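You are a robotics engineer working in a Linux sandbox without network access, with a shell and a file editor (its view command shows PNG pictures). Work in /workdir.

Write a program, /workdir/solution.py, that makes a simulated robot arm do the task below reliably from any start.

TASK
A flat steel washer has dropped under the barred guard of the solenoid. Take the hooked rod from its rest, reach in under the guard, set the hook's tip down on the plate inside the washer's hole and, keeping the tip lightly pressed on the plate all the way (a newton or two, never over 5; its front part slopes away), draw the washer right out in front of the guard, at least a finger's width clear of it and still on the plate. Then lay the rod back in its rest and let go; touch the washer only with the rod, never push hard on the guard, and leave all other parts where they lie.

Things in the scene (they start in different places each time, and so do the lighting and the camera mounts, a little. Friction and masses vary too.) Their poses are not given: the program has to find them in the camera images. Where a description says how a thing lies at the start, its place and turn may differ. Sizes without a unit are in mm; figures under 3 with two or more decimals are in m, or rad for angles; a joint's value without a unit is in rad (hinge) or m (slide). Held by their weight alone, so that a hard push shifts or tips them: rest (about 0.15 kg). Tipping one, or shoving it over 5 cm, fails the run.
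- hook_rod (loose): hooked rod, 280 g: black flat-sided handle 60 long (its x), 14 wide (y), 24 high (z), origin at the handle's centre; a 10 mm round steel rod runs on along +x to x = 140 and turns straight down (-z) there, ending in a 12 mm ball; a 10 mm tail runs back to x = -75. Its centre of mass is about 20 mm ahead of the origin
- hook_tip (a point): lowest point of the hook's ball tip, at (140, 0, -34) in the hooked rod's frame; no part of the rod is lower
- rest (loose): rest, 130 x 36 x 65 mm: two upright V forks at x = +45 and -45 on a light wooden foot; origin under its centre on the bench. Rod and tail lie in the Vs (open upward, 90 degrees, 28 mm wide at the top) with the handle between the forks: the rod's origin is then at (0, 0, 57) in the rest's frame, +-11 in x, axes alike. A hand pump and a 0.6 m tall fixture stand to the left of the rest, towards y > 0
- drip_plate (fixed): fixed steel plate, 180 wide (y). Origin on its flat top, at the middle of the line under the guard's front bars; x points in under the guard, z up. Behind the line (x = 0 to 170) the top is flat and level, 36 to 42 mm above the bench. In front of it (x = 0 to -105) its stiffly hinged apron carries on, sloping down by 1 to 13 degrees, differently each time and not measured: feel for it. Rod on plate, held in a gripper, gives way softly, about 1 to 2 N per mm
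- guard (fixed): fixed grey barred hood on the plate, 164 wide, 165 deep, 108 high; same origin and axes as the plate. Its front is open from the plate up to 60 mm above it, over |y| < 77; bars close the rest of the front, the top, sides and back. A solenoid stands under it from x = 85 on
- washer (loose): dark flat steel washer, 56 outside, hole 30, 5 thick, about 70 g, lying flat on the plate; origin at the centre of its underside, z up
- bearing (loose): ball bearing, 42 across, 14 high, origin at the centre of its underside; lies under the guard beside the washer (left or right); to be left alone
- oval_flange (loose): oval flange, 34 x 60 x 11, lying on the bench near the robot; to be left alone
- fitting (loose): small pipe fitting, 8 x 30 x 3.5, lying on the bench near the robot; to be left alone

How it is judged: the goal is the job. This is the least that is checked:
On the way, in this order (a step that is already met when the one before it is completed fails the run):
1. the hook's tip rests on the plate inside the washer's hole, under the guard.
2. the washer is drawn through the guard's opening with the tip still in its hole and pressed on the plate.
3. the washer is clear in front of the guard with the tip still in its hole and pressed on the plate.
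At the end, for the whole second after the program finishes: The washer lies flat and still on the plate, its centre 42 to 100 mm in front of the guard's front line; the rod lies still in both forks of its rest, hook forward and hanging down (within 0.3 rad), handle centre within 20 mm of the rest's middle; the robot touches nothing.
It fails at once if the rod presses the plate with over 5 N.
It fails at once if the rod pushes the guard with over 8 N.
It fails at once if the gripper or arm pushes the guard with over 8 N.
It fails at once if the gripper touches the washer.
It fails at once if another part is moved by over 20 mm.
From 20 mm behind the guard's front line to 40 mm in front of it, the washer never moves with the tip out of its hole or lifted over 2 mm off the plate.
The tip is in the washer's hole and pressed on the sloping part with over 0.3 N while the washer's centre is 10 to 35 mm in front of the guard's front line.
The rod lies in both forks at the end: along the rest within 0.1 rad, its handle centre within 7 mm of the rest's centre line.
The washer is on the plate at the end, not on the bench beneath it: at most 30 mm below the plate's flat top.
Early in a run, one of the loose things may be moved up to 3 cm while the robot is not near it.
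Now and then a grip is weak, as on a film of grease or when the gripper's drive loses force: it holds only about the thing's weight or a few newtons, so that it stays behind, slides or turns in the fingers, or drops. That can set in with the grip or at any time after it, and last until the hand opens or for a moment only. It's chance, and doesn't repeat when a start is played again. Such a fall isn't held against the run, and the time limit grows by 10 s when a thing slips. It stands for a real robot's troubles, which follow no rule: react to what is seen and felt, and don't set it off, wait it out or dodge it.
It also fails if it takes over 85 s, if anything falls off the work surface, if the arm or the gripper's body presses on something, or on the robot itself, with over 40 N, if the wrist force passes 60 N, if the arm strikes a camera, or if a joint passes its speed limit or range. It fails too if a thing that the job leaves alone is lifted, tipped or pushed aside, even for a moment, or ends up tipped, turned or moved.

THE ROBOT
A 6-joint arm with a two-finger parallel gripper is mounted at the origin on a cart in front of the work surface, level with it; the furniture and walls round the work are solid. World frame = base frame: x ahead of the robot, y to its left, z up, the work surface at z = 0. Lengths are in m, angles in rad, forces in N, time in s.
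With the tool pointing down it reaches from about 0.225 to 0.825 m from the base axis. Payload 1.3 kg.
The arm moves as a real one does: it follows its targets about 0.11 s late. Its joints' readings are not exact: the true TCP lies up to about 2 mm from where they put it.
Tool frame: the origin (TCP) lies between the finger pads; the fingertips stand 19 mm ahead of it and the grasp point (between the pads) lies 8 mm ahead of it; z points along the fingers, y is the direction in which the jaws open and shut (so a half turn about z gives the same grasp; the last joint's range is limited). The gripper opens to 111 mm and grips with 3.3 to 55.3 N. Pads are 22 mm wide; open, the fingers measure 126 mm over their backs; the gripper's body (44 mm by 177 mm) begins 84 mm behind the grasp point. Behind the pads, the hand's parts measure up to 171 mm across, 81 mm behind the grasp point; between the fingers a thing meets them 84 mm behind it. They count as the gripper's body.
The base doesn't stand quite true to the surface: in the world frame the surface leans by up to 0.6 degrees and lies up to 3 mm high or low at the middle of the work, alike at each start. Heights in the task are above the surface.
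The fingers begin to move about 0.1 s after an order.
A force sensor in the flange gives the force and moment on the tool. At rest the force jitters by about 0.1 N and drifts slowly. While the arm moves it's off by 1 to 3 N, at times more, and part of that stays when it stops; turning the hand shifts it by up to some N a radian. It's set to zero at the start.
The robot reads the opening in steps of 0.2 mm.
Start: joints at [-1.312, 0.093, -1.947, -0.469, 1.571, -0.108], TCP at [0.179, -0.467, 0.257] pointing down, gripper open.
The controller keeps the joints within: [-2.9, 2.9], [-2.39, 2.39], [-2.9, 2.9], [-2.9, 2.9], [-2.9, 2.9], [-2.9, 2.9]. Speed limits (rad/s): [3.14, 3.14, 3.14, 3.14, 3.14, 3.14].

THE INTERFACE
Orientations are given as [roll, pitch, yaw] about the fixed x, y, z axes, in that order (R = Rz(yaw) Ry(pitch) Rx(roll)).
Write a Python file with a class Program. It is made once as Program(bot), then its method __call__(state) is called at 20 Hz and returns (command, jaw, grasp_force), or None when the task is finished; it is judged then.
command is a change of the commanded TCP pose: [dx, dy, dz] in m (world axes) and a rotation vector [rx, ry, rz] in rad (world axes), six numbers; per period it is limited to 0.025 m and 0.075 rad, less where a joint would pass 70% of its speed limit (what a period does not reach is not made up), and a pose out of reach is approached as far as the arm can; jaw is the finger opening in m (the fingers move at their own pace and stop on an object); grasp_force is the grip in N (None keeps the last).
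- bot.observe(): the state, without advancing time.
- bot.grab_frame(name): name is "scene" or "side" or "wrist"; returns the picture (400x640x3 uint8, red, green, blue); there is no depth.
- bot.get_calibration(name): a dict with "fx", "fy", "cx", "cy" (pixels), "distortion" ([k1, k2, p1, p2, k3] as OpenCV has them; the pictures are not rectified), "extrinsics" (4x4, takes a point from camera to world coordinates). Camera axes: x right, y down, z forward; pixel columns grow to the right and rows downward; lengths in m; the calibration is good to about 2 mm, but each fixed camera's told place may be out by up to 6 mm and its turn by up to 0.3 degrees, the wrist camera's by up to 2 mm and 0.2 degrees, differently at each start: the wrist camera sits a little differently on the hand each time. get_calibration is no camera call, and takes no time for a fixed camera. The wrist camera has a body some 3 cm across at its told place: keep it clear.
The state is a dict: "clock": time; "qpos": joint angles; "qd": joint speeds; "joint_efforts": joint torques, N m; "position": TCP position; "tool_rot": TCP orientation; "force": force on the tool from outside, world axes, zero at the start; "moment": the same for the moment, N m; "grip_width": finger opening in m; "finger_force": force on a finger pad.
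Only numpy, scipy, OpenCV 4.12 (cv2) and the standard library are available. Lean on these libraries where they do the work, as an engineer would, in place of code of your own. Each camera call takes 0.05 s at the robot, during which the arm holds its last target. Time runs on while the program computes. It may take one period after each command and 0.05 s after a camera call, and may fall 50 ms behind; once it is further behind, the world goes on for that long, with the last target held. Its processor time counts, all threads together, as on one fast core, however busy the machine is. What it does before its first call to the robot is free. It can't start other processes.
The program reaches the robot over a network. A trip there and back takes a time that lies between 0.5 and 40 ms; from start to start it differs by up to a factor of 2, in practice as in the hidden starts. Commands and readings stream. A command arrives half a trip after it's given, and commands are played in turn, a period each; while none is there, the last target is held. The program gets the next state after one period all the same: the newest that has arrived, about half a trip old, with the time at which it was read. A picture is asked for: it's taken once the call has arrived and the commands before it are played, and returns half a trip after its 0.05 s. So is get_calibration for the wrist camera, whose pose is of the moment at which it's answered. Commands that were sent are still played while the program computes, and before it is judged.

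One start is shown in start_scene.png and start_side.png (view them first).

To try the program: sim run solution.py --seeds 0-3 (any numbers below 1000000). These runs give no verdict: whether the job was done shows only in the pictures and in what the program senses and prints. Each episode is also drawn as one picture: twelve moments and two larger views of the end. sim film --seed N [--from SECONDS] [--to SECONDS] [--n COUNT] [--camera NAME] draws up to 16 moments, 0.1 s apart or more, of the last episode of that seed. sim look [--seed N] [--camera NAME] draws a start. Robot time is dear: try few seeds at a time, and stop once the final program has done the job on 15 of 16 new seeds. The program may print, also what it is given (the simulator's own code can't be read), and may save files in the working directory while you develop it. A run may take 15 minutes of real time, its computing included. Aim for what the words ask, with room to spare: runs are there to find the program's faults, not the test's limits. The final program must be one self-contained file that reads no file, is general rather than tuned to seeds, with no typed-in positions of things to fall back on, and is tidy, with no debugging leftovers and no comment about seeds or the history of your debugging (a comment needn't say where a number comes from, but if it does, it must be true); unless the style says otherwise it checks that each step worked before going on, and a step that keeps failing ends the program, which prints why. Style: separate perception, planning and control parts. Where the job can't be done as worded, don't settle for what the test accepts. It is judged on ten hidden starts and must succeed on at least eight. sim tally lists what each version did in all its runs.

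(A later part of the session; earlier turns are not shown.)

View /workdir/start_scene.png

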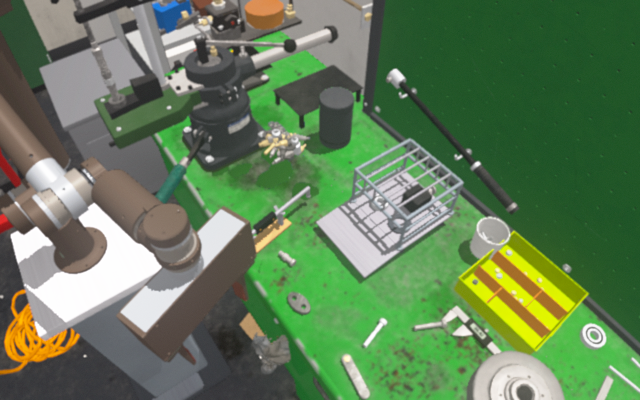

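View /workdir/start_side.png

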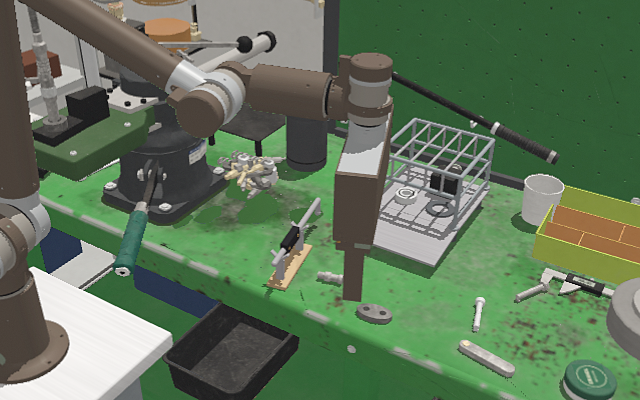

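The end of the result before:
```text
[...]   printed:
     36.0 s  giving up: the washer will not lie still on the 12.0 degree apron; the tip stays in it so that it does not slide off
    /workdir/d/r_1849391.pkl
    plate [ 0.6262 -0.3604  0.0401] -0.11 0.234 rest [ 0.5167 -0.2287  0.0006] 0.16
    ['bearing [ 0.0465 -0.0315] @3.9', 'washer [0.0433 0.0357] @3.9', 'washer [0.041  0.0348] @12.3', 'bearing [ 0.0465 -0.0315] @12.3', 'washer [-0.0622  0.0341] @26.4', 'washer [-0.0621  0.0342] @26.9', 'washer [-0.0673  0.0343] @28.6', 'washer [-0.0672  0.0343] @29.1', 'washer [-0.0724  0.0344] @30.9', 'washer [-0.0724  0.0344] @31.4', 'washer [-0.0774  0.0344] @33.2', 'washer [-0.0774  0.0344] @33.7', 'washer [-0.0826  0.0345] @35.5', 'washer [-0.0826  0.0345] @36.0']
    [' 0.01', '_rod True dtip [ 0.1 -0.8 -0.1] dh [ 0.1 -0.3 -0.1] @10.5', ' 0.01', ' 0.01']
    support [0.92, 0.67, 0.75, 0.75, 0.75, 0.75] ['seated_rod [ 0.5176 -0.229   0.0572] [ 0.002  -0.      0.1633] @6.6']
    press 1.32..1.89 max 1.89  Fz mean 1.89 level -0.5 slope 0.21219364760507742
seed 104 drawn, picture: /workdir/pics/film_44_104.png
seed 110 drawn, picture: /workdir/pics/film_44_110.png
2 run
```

```bash
cd /workdir && sim run solution.py --seeds 200-203 | grep -v drawn,
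```

```bash
cd /workdir && sim run solution.py --seeds 204-207 | grep -v drawn,; ls -t pics | head -8
```

```text
seed 200: ran (43.91 s, 0.75 s of it while the program computed)
  peaks (forces smoothed over 0.04 s; joint_speed as a share of its limit): {'wrist_N': 3.86, 'joint_speed': 0.26}
  printed:
     28.9 s  drawn with 1.4 to 1.8 N on the tip, down a slope of 3.2 degrees
     42.5 s  done: the washer's centre is 64 mm in front of the guard, and the rod is in its rest
seed 201: ran (43.79 s, 0.68 s of it while the program computed)
  peaks (forces smoothed over 0.04 s; joint_speed as a share of its limit): {'wrist_N': 3.91, 'joint_speed': 0.29}
  printed:
     29.1 s  drawn with 1.3 to 1.8 N on the tip, down a slope of 1.1 degrees
     42.3 s  done: the washer's centre is 66 mm in front of the guard, and the rod is in its rest
seed 202: ran (46.86 s, 0.62 s of it while the program computed)
  peaks (forces smoothed over 0.04 s; joint_speed as a share of its limit): {'wrist_N': 4.08, 'joint_speed': 0.22}
  printed:
     31.4 s  drawn with 1.3 to 1.9 N on the tip, down a slope of 5.8 degrees
     45.4 s  done: the washer's centre is 66 mm in front of the guard, and the rod is in its rest
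seed 203: ran (45.96 s, 0.81 s of it while the program computed)
  peaks (forces smoothed over 0.04 s; joint_speed as a share of its limit): {'wrist_N': 3.89, 'joint_speed': 0.25}
  printed:
     31.0 s  drawn with 1.3 to 1.8 N on the tip, down a slope of 6.8 degrees
     44.5 s  done: the washer's centre is 65 mm in front of the guard, and the rod is in its rest
4 run
```

```text
seed 204: ran (44.01 s, 0.57 s of it while the program computed)
  peaks (forces smoothed over 0.04 s; joint_speed as a share of its limit): {'wrist_N': 3.87, 'joint_speed': 0.29}
  printed:
     29.6 s  drawn with 1.3 to 1.8 N on the tip, down a slope of 9.6 degrees
     42.6 s  done: the washer's centre is 64 mm in front of the guard, and the rod is in its rest
seed 205: ran (44.93 s, 0.62 s of it while the program computed)
  peaks (forces smoothed over 0.04 s; joint_speed as a share of its limit): {'wrist_N': 3.79, 'joint_speed': 0.35}
  printed:
     29.8 s  drawn with 1.3 to 1.8 N on the tip, down a slope of 1.3 degrees
     43.5 s  done: the washer's centre is 65 mm in front of the guard, and the rod is in its rest
seed 206: ran (45.98 s, 0.65 s of it while the program computed)
  peaks (forces smoothed over 0.04 s; joint_speed as a share of its limit): {'wrist_N': 4.01, 'joint_speed': 0.29}
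  printed:
     31.2 s  drawn with 1.3 to 1.8 N on the tip, down a slope of 6.8 degrees
     44.5 s  done: the washer's centre is 66 mm in front of the guard, and the rod is in its rest
seed 207: ran (45.01 s, 0.71 s of it while the program computed)
  peaks (forces smoothed over 0.04 s; joint_speed as a share of its limit): {'wrist_N': 4.01, 'joint_speed': 0.24}
  printed:
     30.0 s  drawn with 1.3 to 1.8 N on the tip, down a slope of 1.6 degrees
     43.6 s  done: the washer's centre is 67 mm in front of the guard, and the rod is in its rest
4 run
film_52_207.png
film_52_206.png
film_52_205.png
film_52_204.png
film_48_203.png
film_48_202.png
film_48_201.png
film_48_200.png
```

```bash
cd /workdir && sim run solution.py --seeds 208-211 | grep -v drawn,
```

```text
seed 208: ran (47.06 s, 0.82 s of it while the program computed)
  peaks (forces smoothed over 0.04 s; joint_speed as a share of its limit): {'wrist_N': 4.08, 'joint_speed': 0.22}
  printed:
     31.9 s  drawn with 1.3 to 1.9 N on the tip, down a slope of 8.4 degrees
     45.6 s  done: the washer's centre is 66 mm in front of the guard, and the rod is in its rest
seed 209: ran (44.99 s, 0.66 s of it while the program computed)
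  peaks (forces smoothed over 0.04 s; joint_speed as a share of its limit): {'wrist_N': 4.12, 'joint_speed': 0.28}
  printed:
     29.8 s  drawn with 1.2 to 1.8 N on the tip, down a slope of 9.3 degrees
     43.6 s  done: the washer's centre is 64 mm in front of the guard, and the rod is in its rest
seed 210: ran (44.52 s, 0.75 s of it while the program computed)
  peaks (forces smoothed over 0.04 s; joint_speed as a share of its limit): {'wrist_N': 4.06, 'joint_speed': 0.23}
  printed:
     30.0 s  drawn with 1.3 to 1.8 N on the tip, down a slope of 1.9 degrees
     43.1 s  done: the washer's centre is 65 mm in front of the guard, and the rod is in its rest
seed 211: ran (46.78 s, 0.65 s of it while the program computed)
  peaks (forces smoothed over 0.04 s; joint_speed as a share of its limit): {'wrist_N': 3.93, 'joint_speed': 0.24}
  printed:
     31.8 s  drawn with 1.3 to 1.8 N on the tip, down a slope of 12.0 degrees
     45.3 s  done: the washer's centre is 62 mm in front of the guard, and the rod is in its rest
4 run
```

```bash
cd /workdir && sim run solution.py --seeds 212-215 | grep -v drawn,
```

```text
seed 212: ran (44.64 s, 0.69 s of it while the program computed)
  peaks (forces smoothed over 0.04 s; joint_speed as a share of its limit): {'wrist_N': 4.05, 'joint_speed': 0.22}
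  printed:
     30.8 s  drawn with 1.3 to 1.8 N on the tip, down a slope of 9.6 degrees
     43.2 s  done: the washer's centre is 66 mm in front of the guard, and the rod is in its rest
seed 213: ran (45.12 s, 0.72 s of it while the program computed)
  peaks (forces smoothed over 0.04 s; joint_speed as a share of its limit): {'wrist_N': 3.93, 'joint_speed': 0.25}
  printed:
     30.1 s  drawn with 1.3 to 1.9 N on the tip, down a slope of 3.8 degrees
     43.7 s  done: the washer's centre is 66 mm in front of the guard, and the rod is in its rest
seed 214: ran (68.0 s, 0.99 s of it while the program computed)
  peaks (forces smoothed over 0.04 s; joint_speed as a share of its limit): {'wrist_N': 7.73, 'joint_speed': 0.26}
  printed:
     10.2 s  the fingers have lost their force
     21.1 s  the fingers have lost their force
     53.1 s  drawn with 1.3 to 1.8 N on the tip, down a slope of 11.9 degrees
     66.5 s  done: the washer's centre is 67 mm in front of the guard, and the rod is in its rest
seed 215: ran (47.23 s, 0.72 s of it while the program computed)
  peaks (forces smoothed over 0.04 s; joint_speed as a share of its limit): {'wrist_N': 3.97, 'joint_speed': 0.2}
  printed:
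     31.9 s  drawn with 1.3 to 1.9 N on the tip, down a slope of 3.8 degrees
     45.8 s  done: the washer's centre is 67 mm in front of the guard, and the rod is in its rest
4 run
```

```bash
cd /workdir && python3 - <<'E'
import cv2,glob,numpy as np
for h,r in enumerate((range(200,208),range(208,216))):
    t=[]
    for s in r:
        im=cv2.imread(sorted(glob.glob(f'pics/film_*_{s}.png'))[-1])[675:]
        im=cv2.resize(im,None,fx=.75,fy=.75,interpolation=cv2.INTER_AREA);cv2.putText(im,str(s),(200,30),0,1,(0,255,255),2);t.append(im)
    cv2.imwrite(f'd/end{h}.png',np.vstack([np.hstack(t[i:i+2]) for i in range(0,8,2)]))
E
sim film --seed 214 --from 9 --to 32 --n 16 --camera side; sim tally; grep -n -i "open(\|pickle\|seed\|DBG" solution.py; grep -n "^import\|^from" solution.py
```

View /workdir/d/end0.png

View /workdir/d/end1.png

```text
picture: /workdir/pics/part_7_214.png
versions 1-8: 15 runs
version 9, exp.py: 1 runs, on seeds 0; peak wrist force 8 N, highest fall 67 mm, largest shift of a thing to be left alone 0 mm
version 10, exp.py: 1 runs, on seeds 2; peak wrist force 7 N, highest fall 10 mm, largest shift of a thing to be left alone 0 mm
version 11, exp.py: 1 runs, on seeds 2; peak wrist force 4 N, highest fall 9 mm, largest shift of a thing to be left alone 1 mm
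version 12, exp.py: 1 runs, on seeds 0; peak wrist force 4 N, highest fall 67 mm, largest shift of a thing to be left alone 0 mm
version 13, dev.py: 6 runs, on seeds 10-15; peak wrist force 4 N, highest fall 0 mm, largest shift of a thing to be left alone 0 mm
version 14, exp.py: 1 runs, on seeds 10; peak wrist force 4 N, highest fall 0 mm, largest shift of a thing to be left alone 0 mm
version 15, solution.py: 12 runs, on seeds 100-111; peak wrist force 4 N, highest fall 2 mm, largest shift of a thing to be left alone 2 mm
version 16, dev.py: 2 runs, on seeds 109-110; peak wrist force 4 N, highest fall 3 mm, largest shift of a thing to be left alone 0 mm
version 17, exp.py: 1 runs, on seeds 109; peak wrist force 4 N, highest fall 0 mm, largest shift of a thing to be left alone 0 mm
version 18, exp.py: 1 runs, on seeds 109; peak wrist force 4 N, highest fall 0 mm, largest shift of a thing to be left alone 0 mm
version 19, dev.py: 2 runs, on seeds 104,110; peak wrist force 4 N, highest fall 0 mm, largest shift of a thing to be left alone 0 mm
version 20, solution.py as it stands: 16 runs, on seeds 200-215; peak wrist force 8 N, highest fall 0 mm, largest shift of a thing to be left alone 0 mm
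7:from collections import deque, namedtuple
8:from contextlib import suppress
9:from copy import copy
10:from functools import cached_property
12:import cv2
13:import numpy as np
14:from scipy.ndimage import map_coordinates
15:from scipy.optimize import least_squares, lsq_linear
16:from scipy.spatial.transform import Rotation
```

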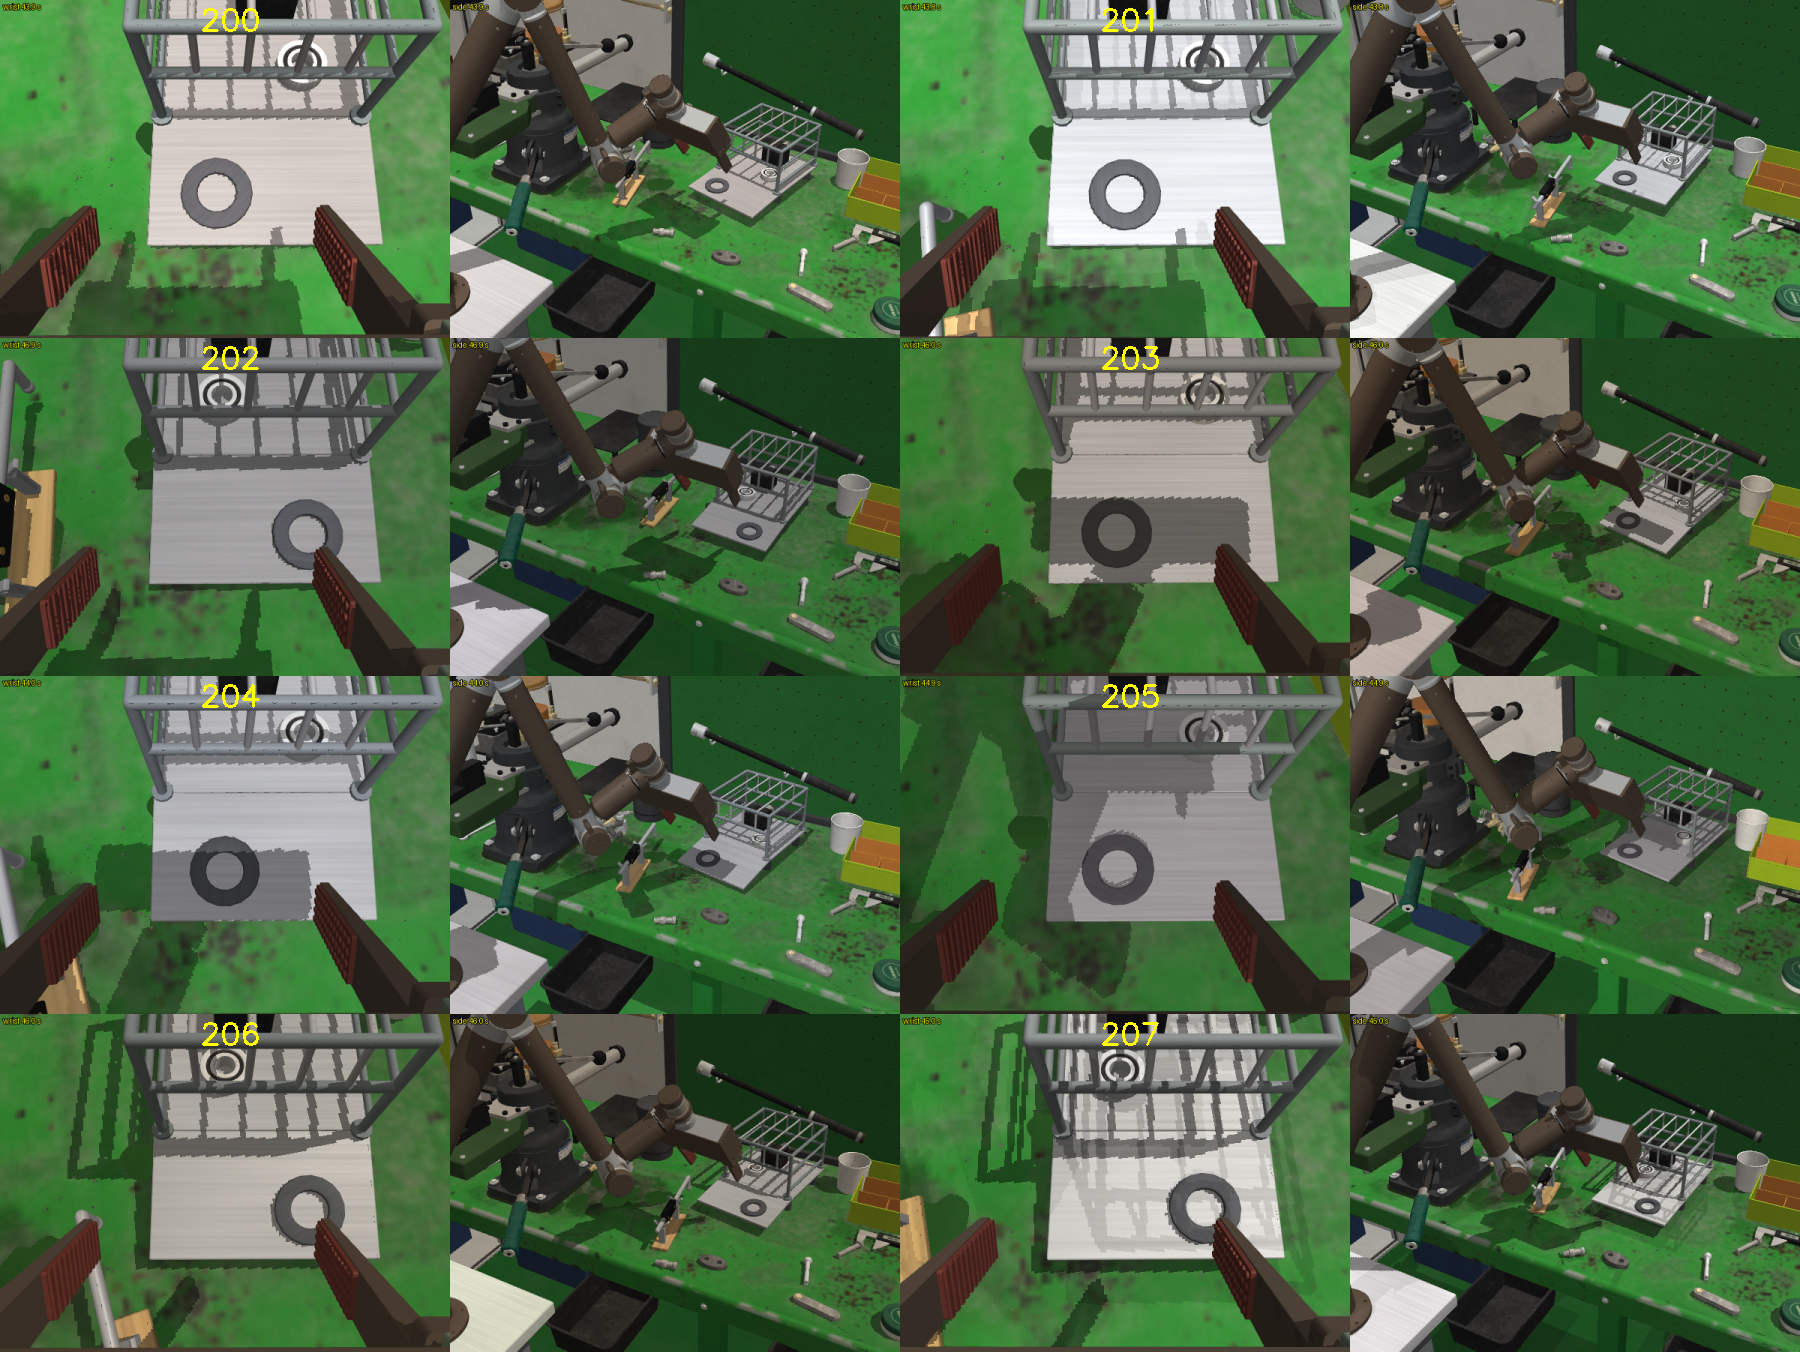

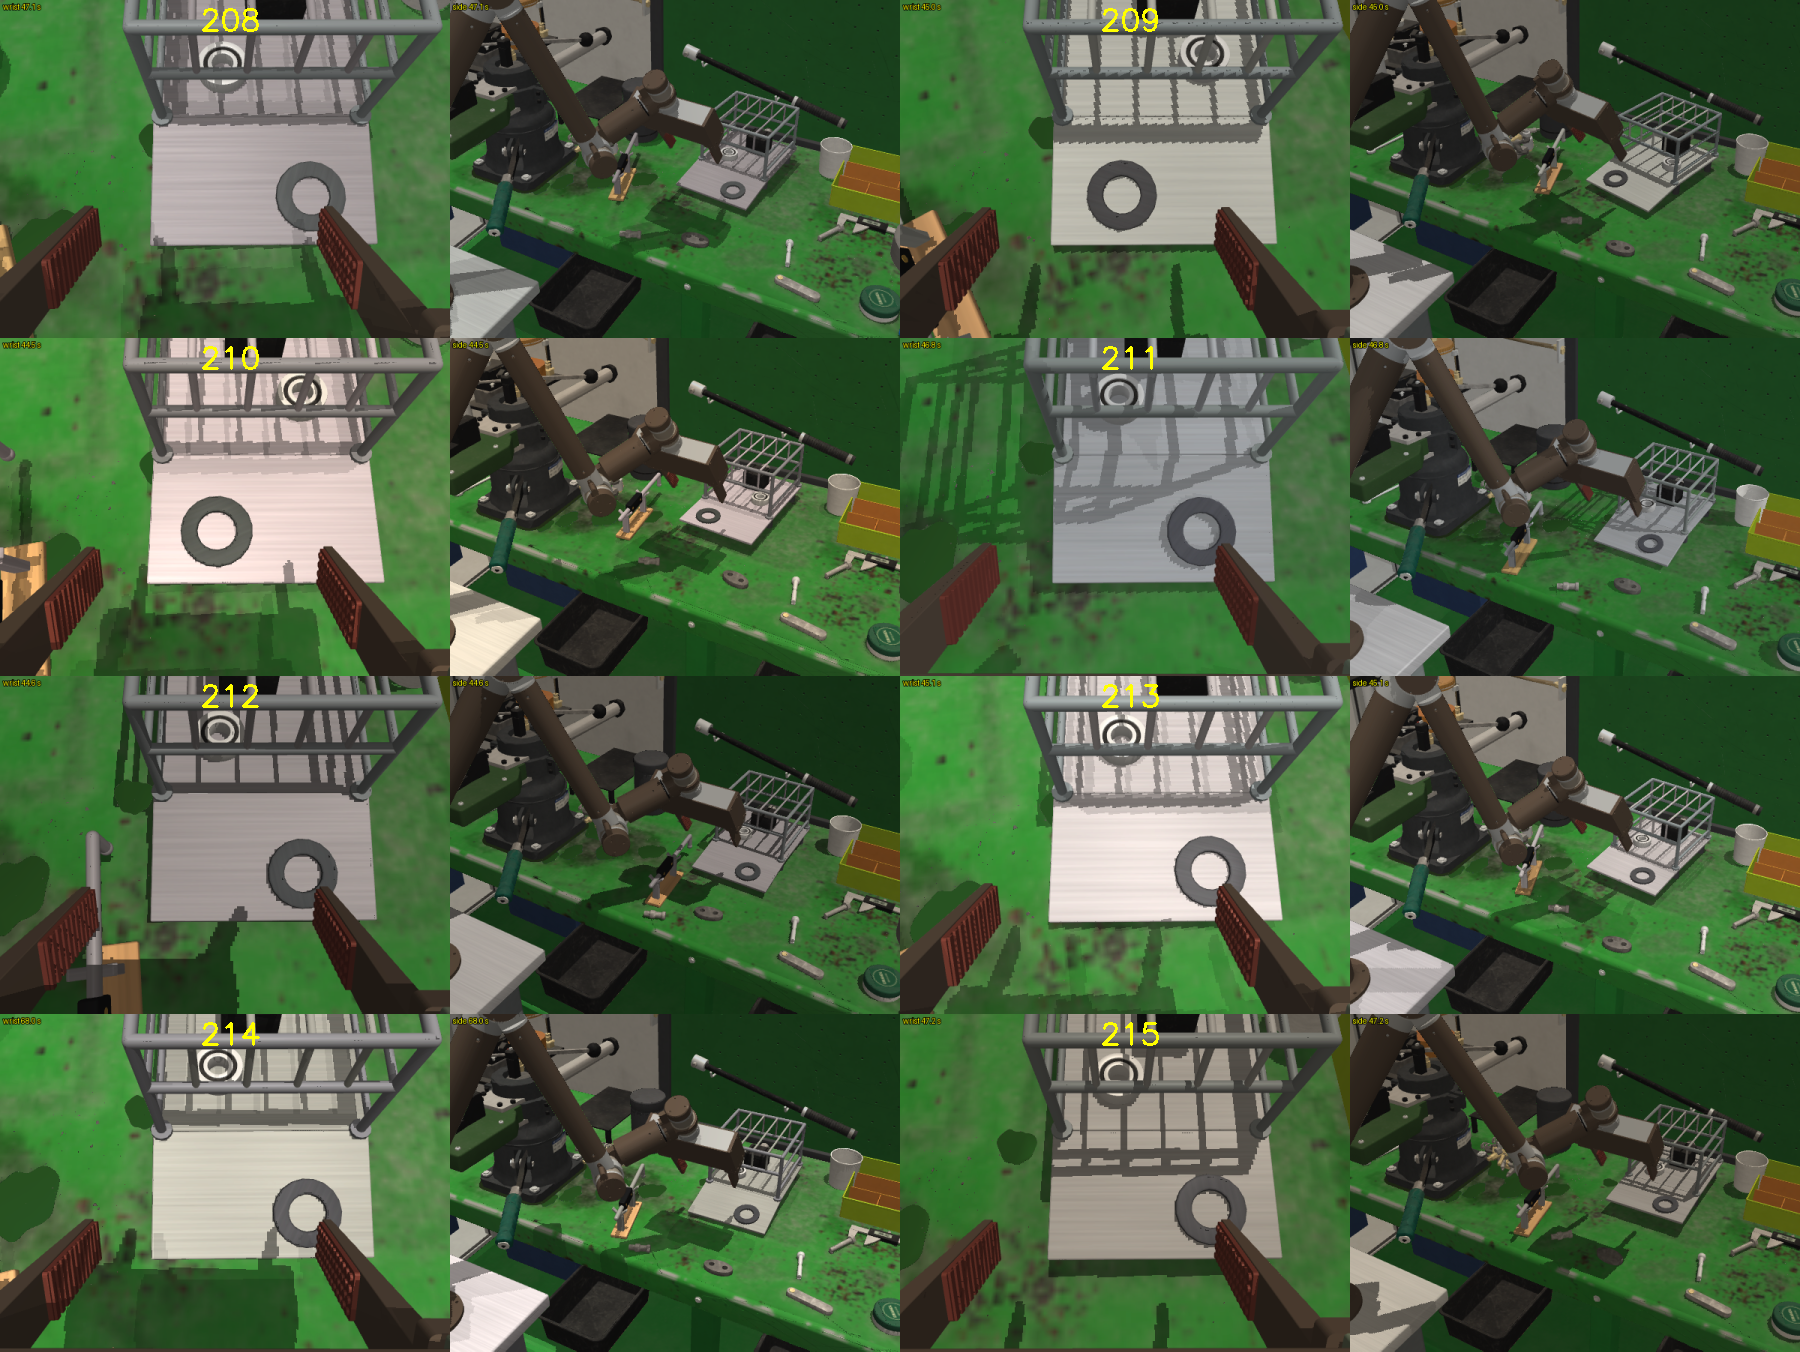

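View /workdir/pics/part_7_214.png

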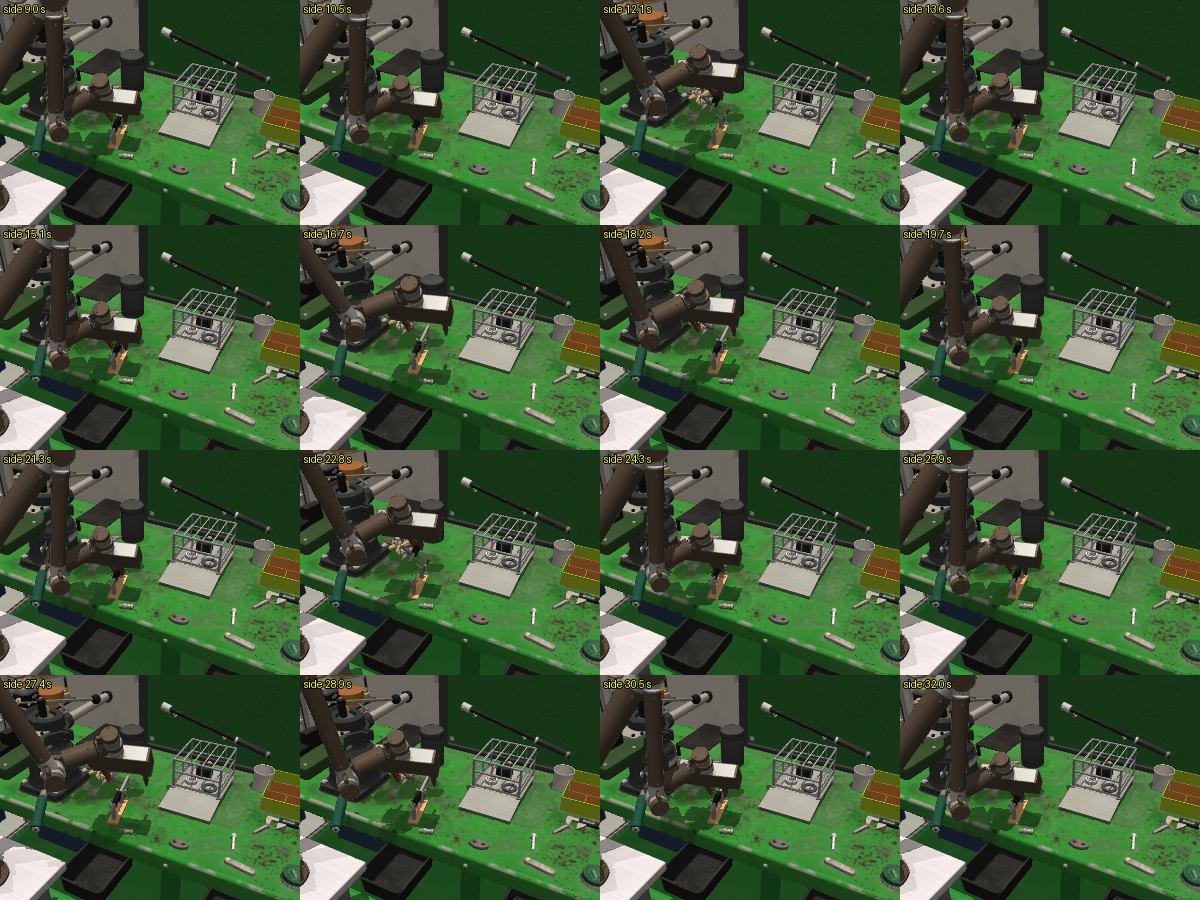

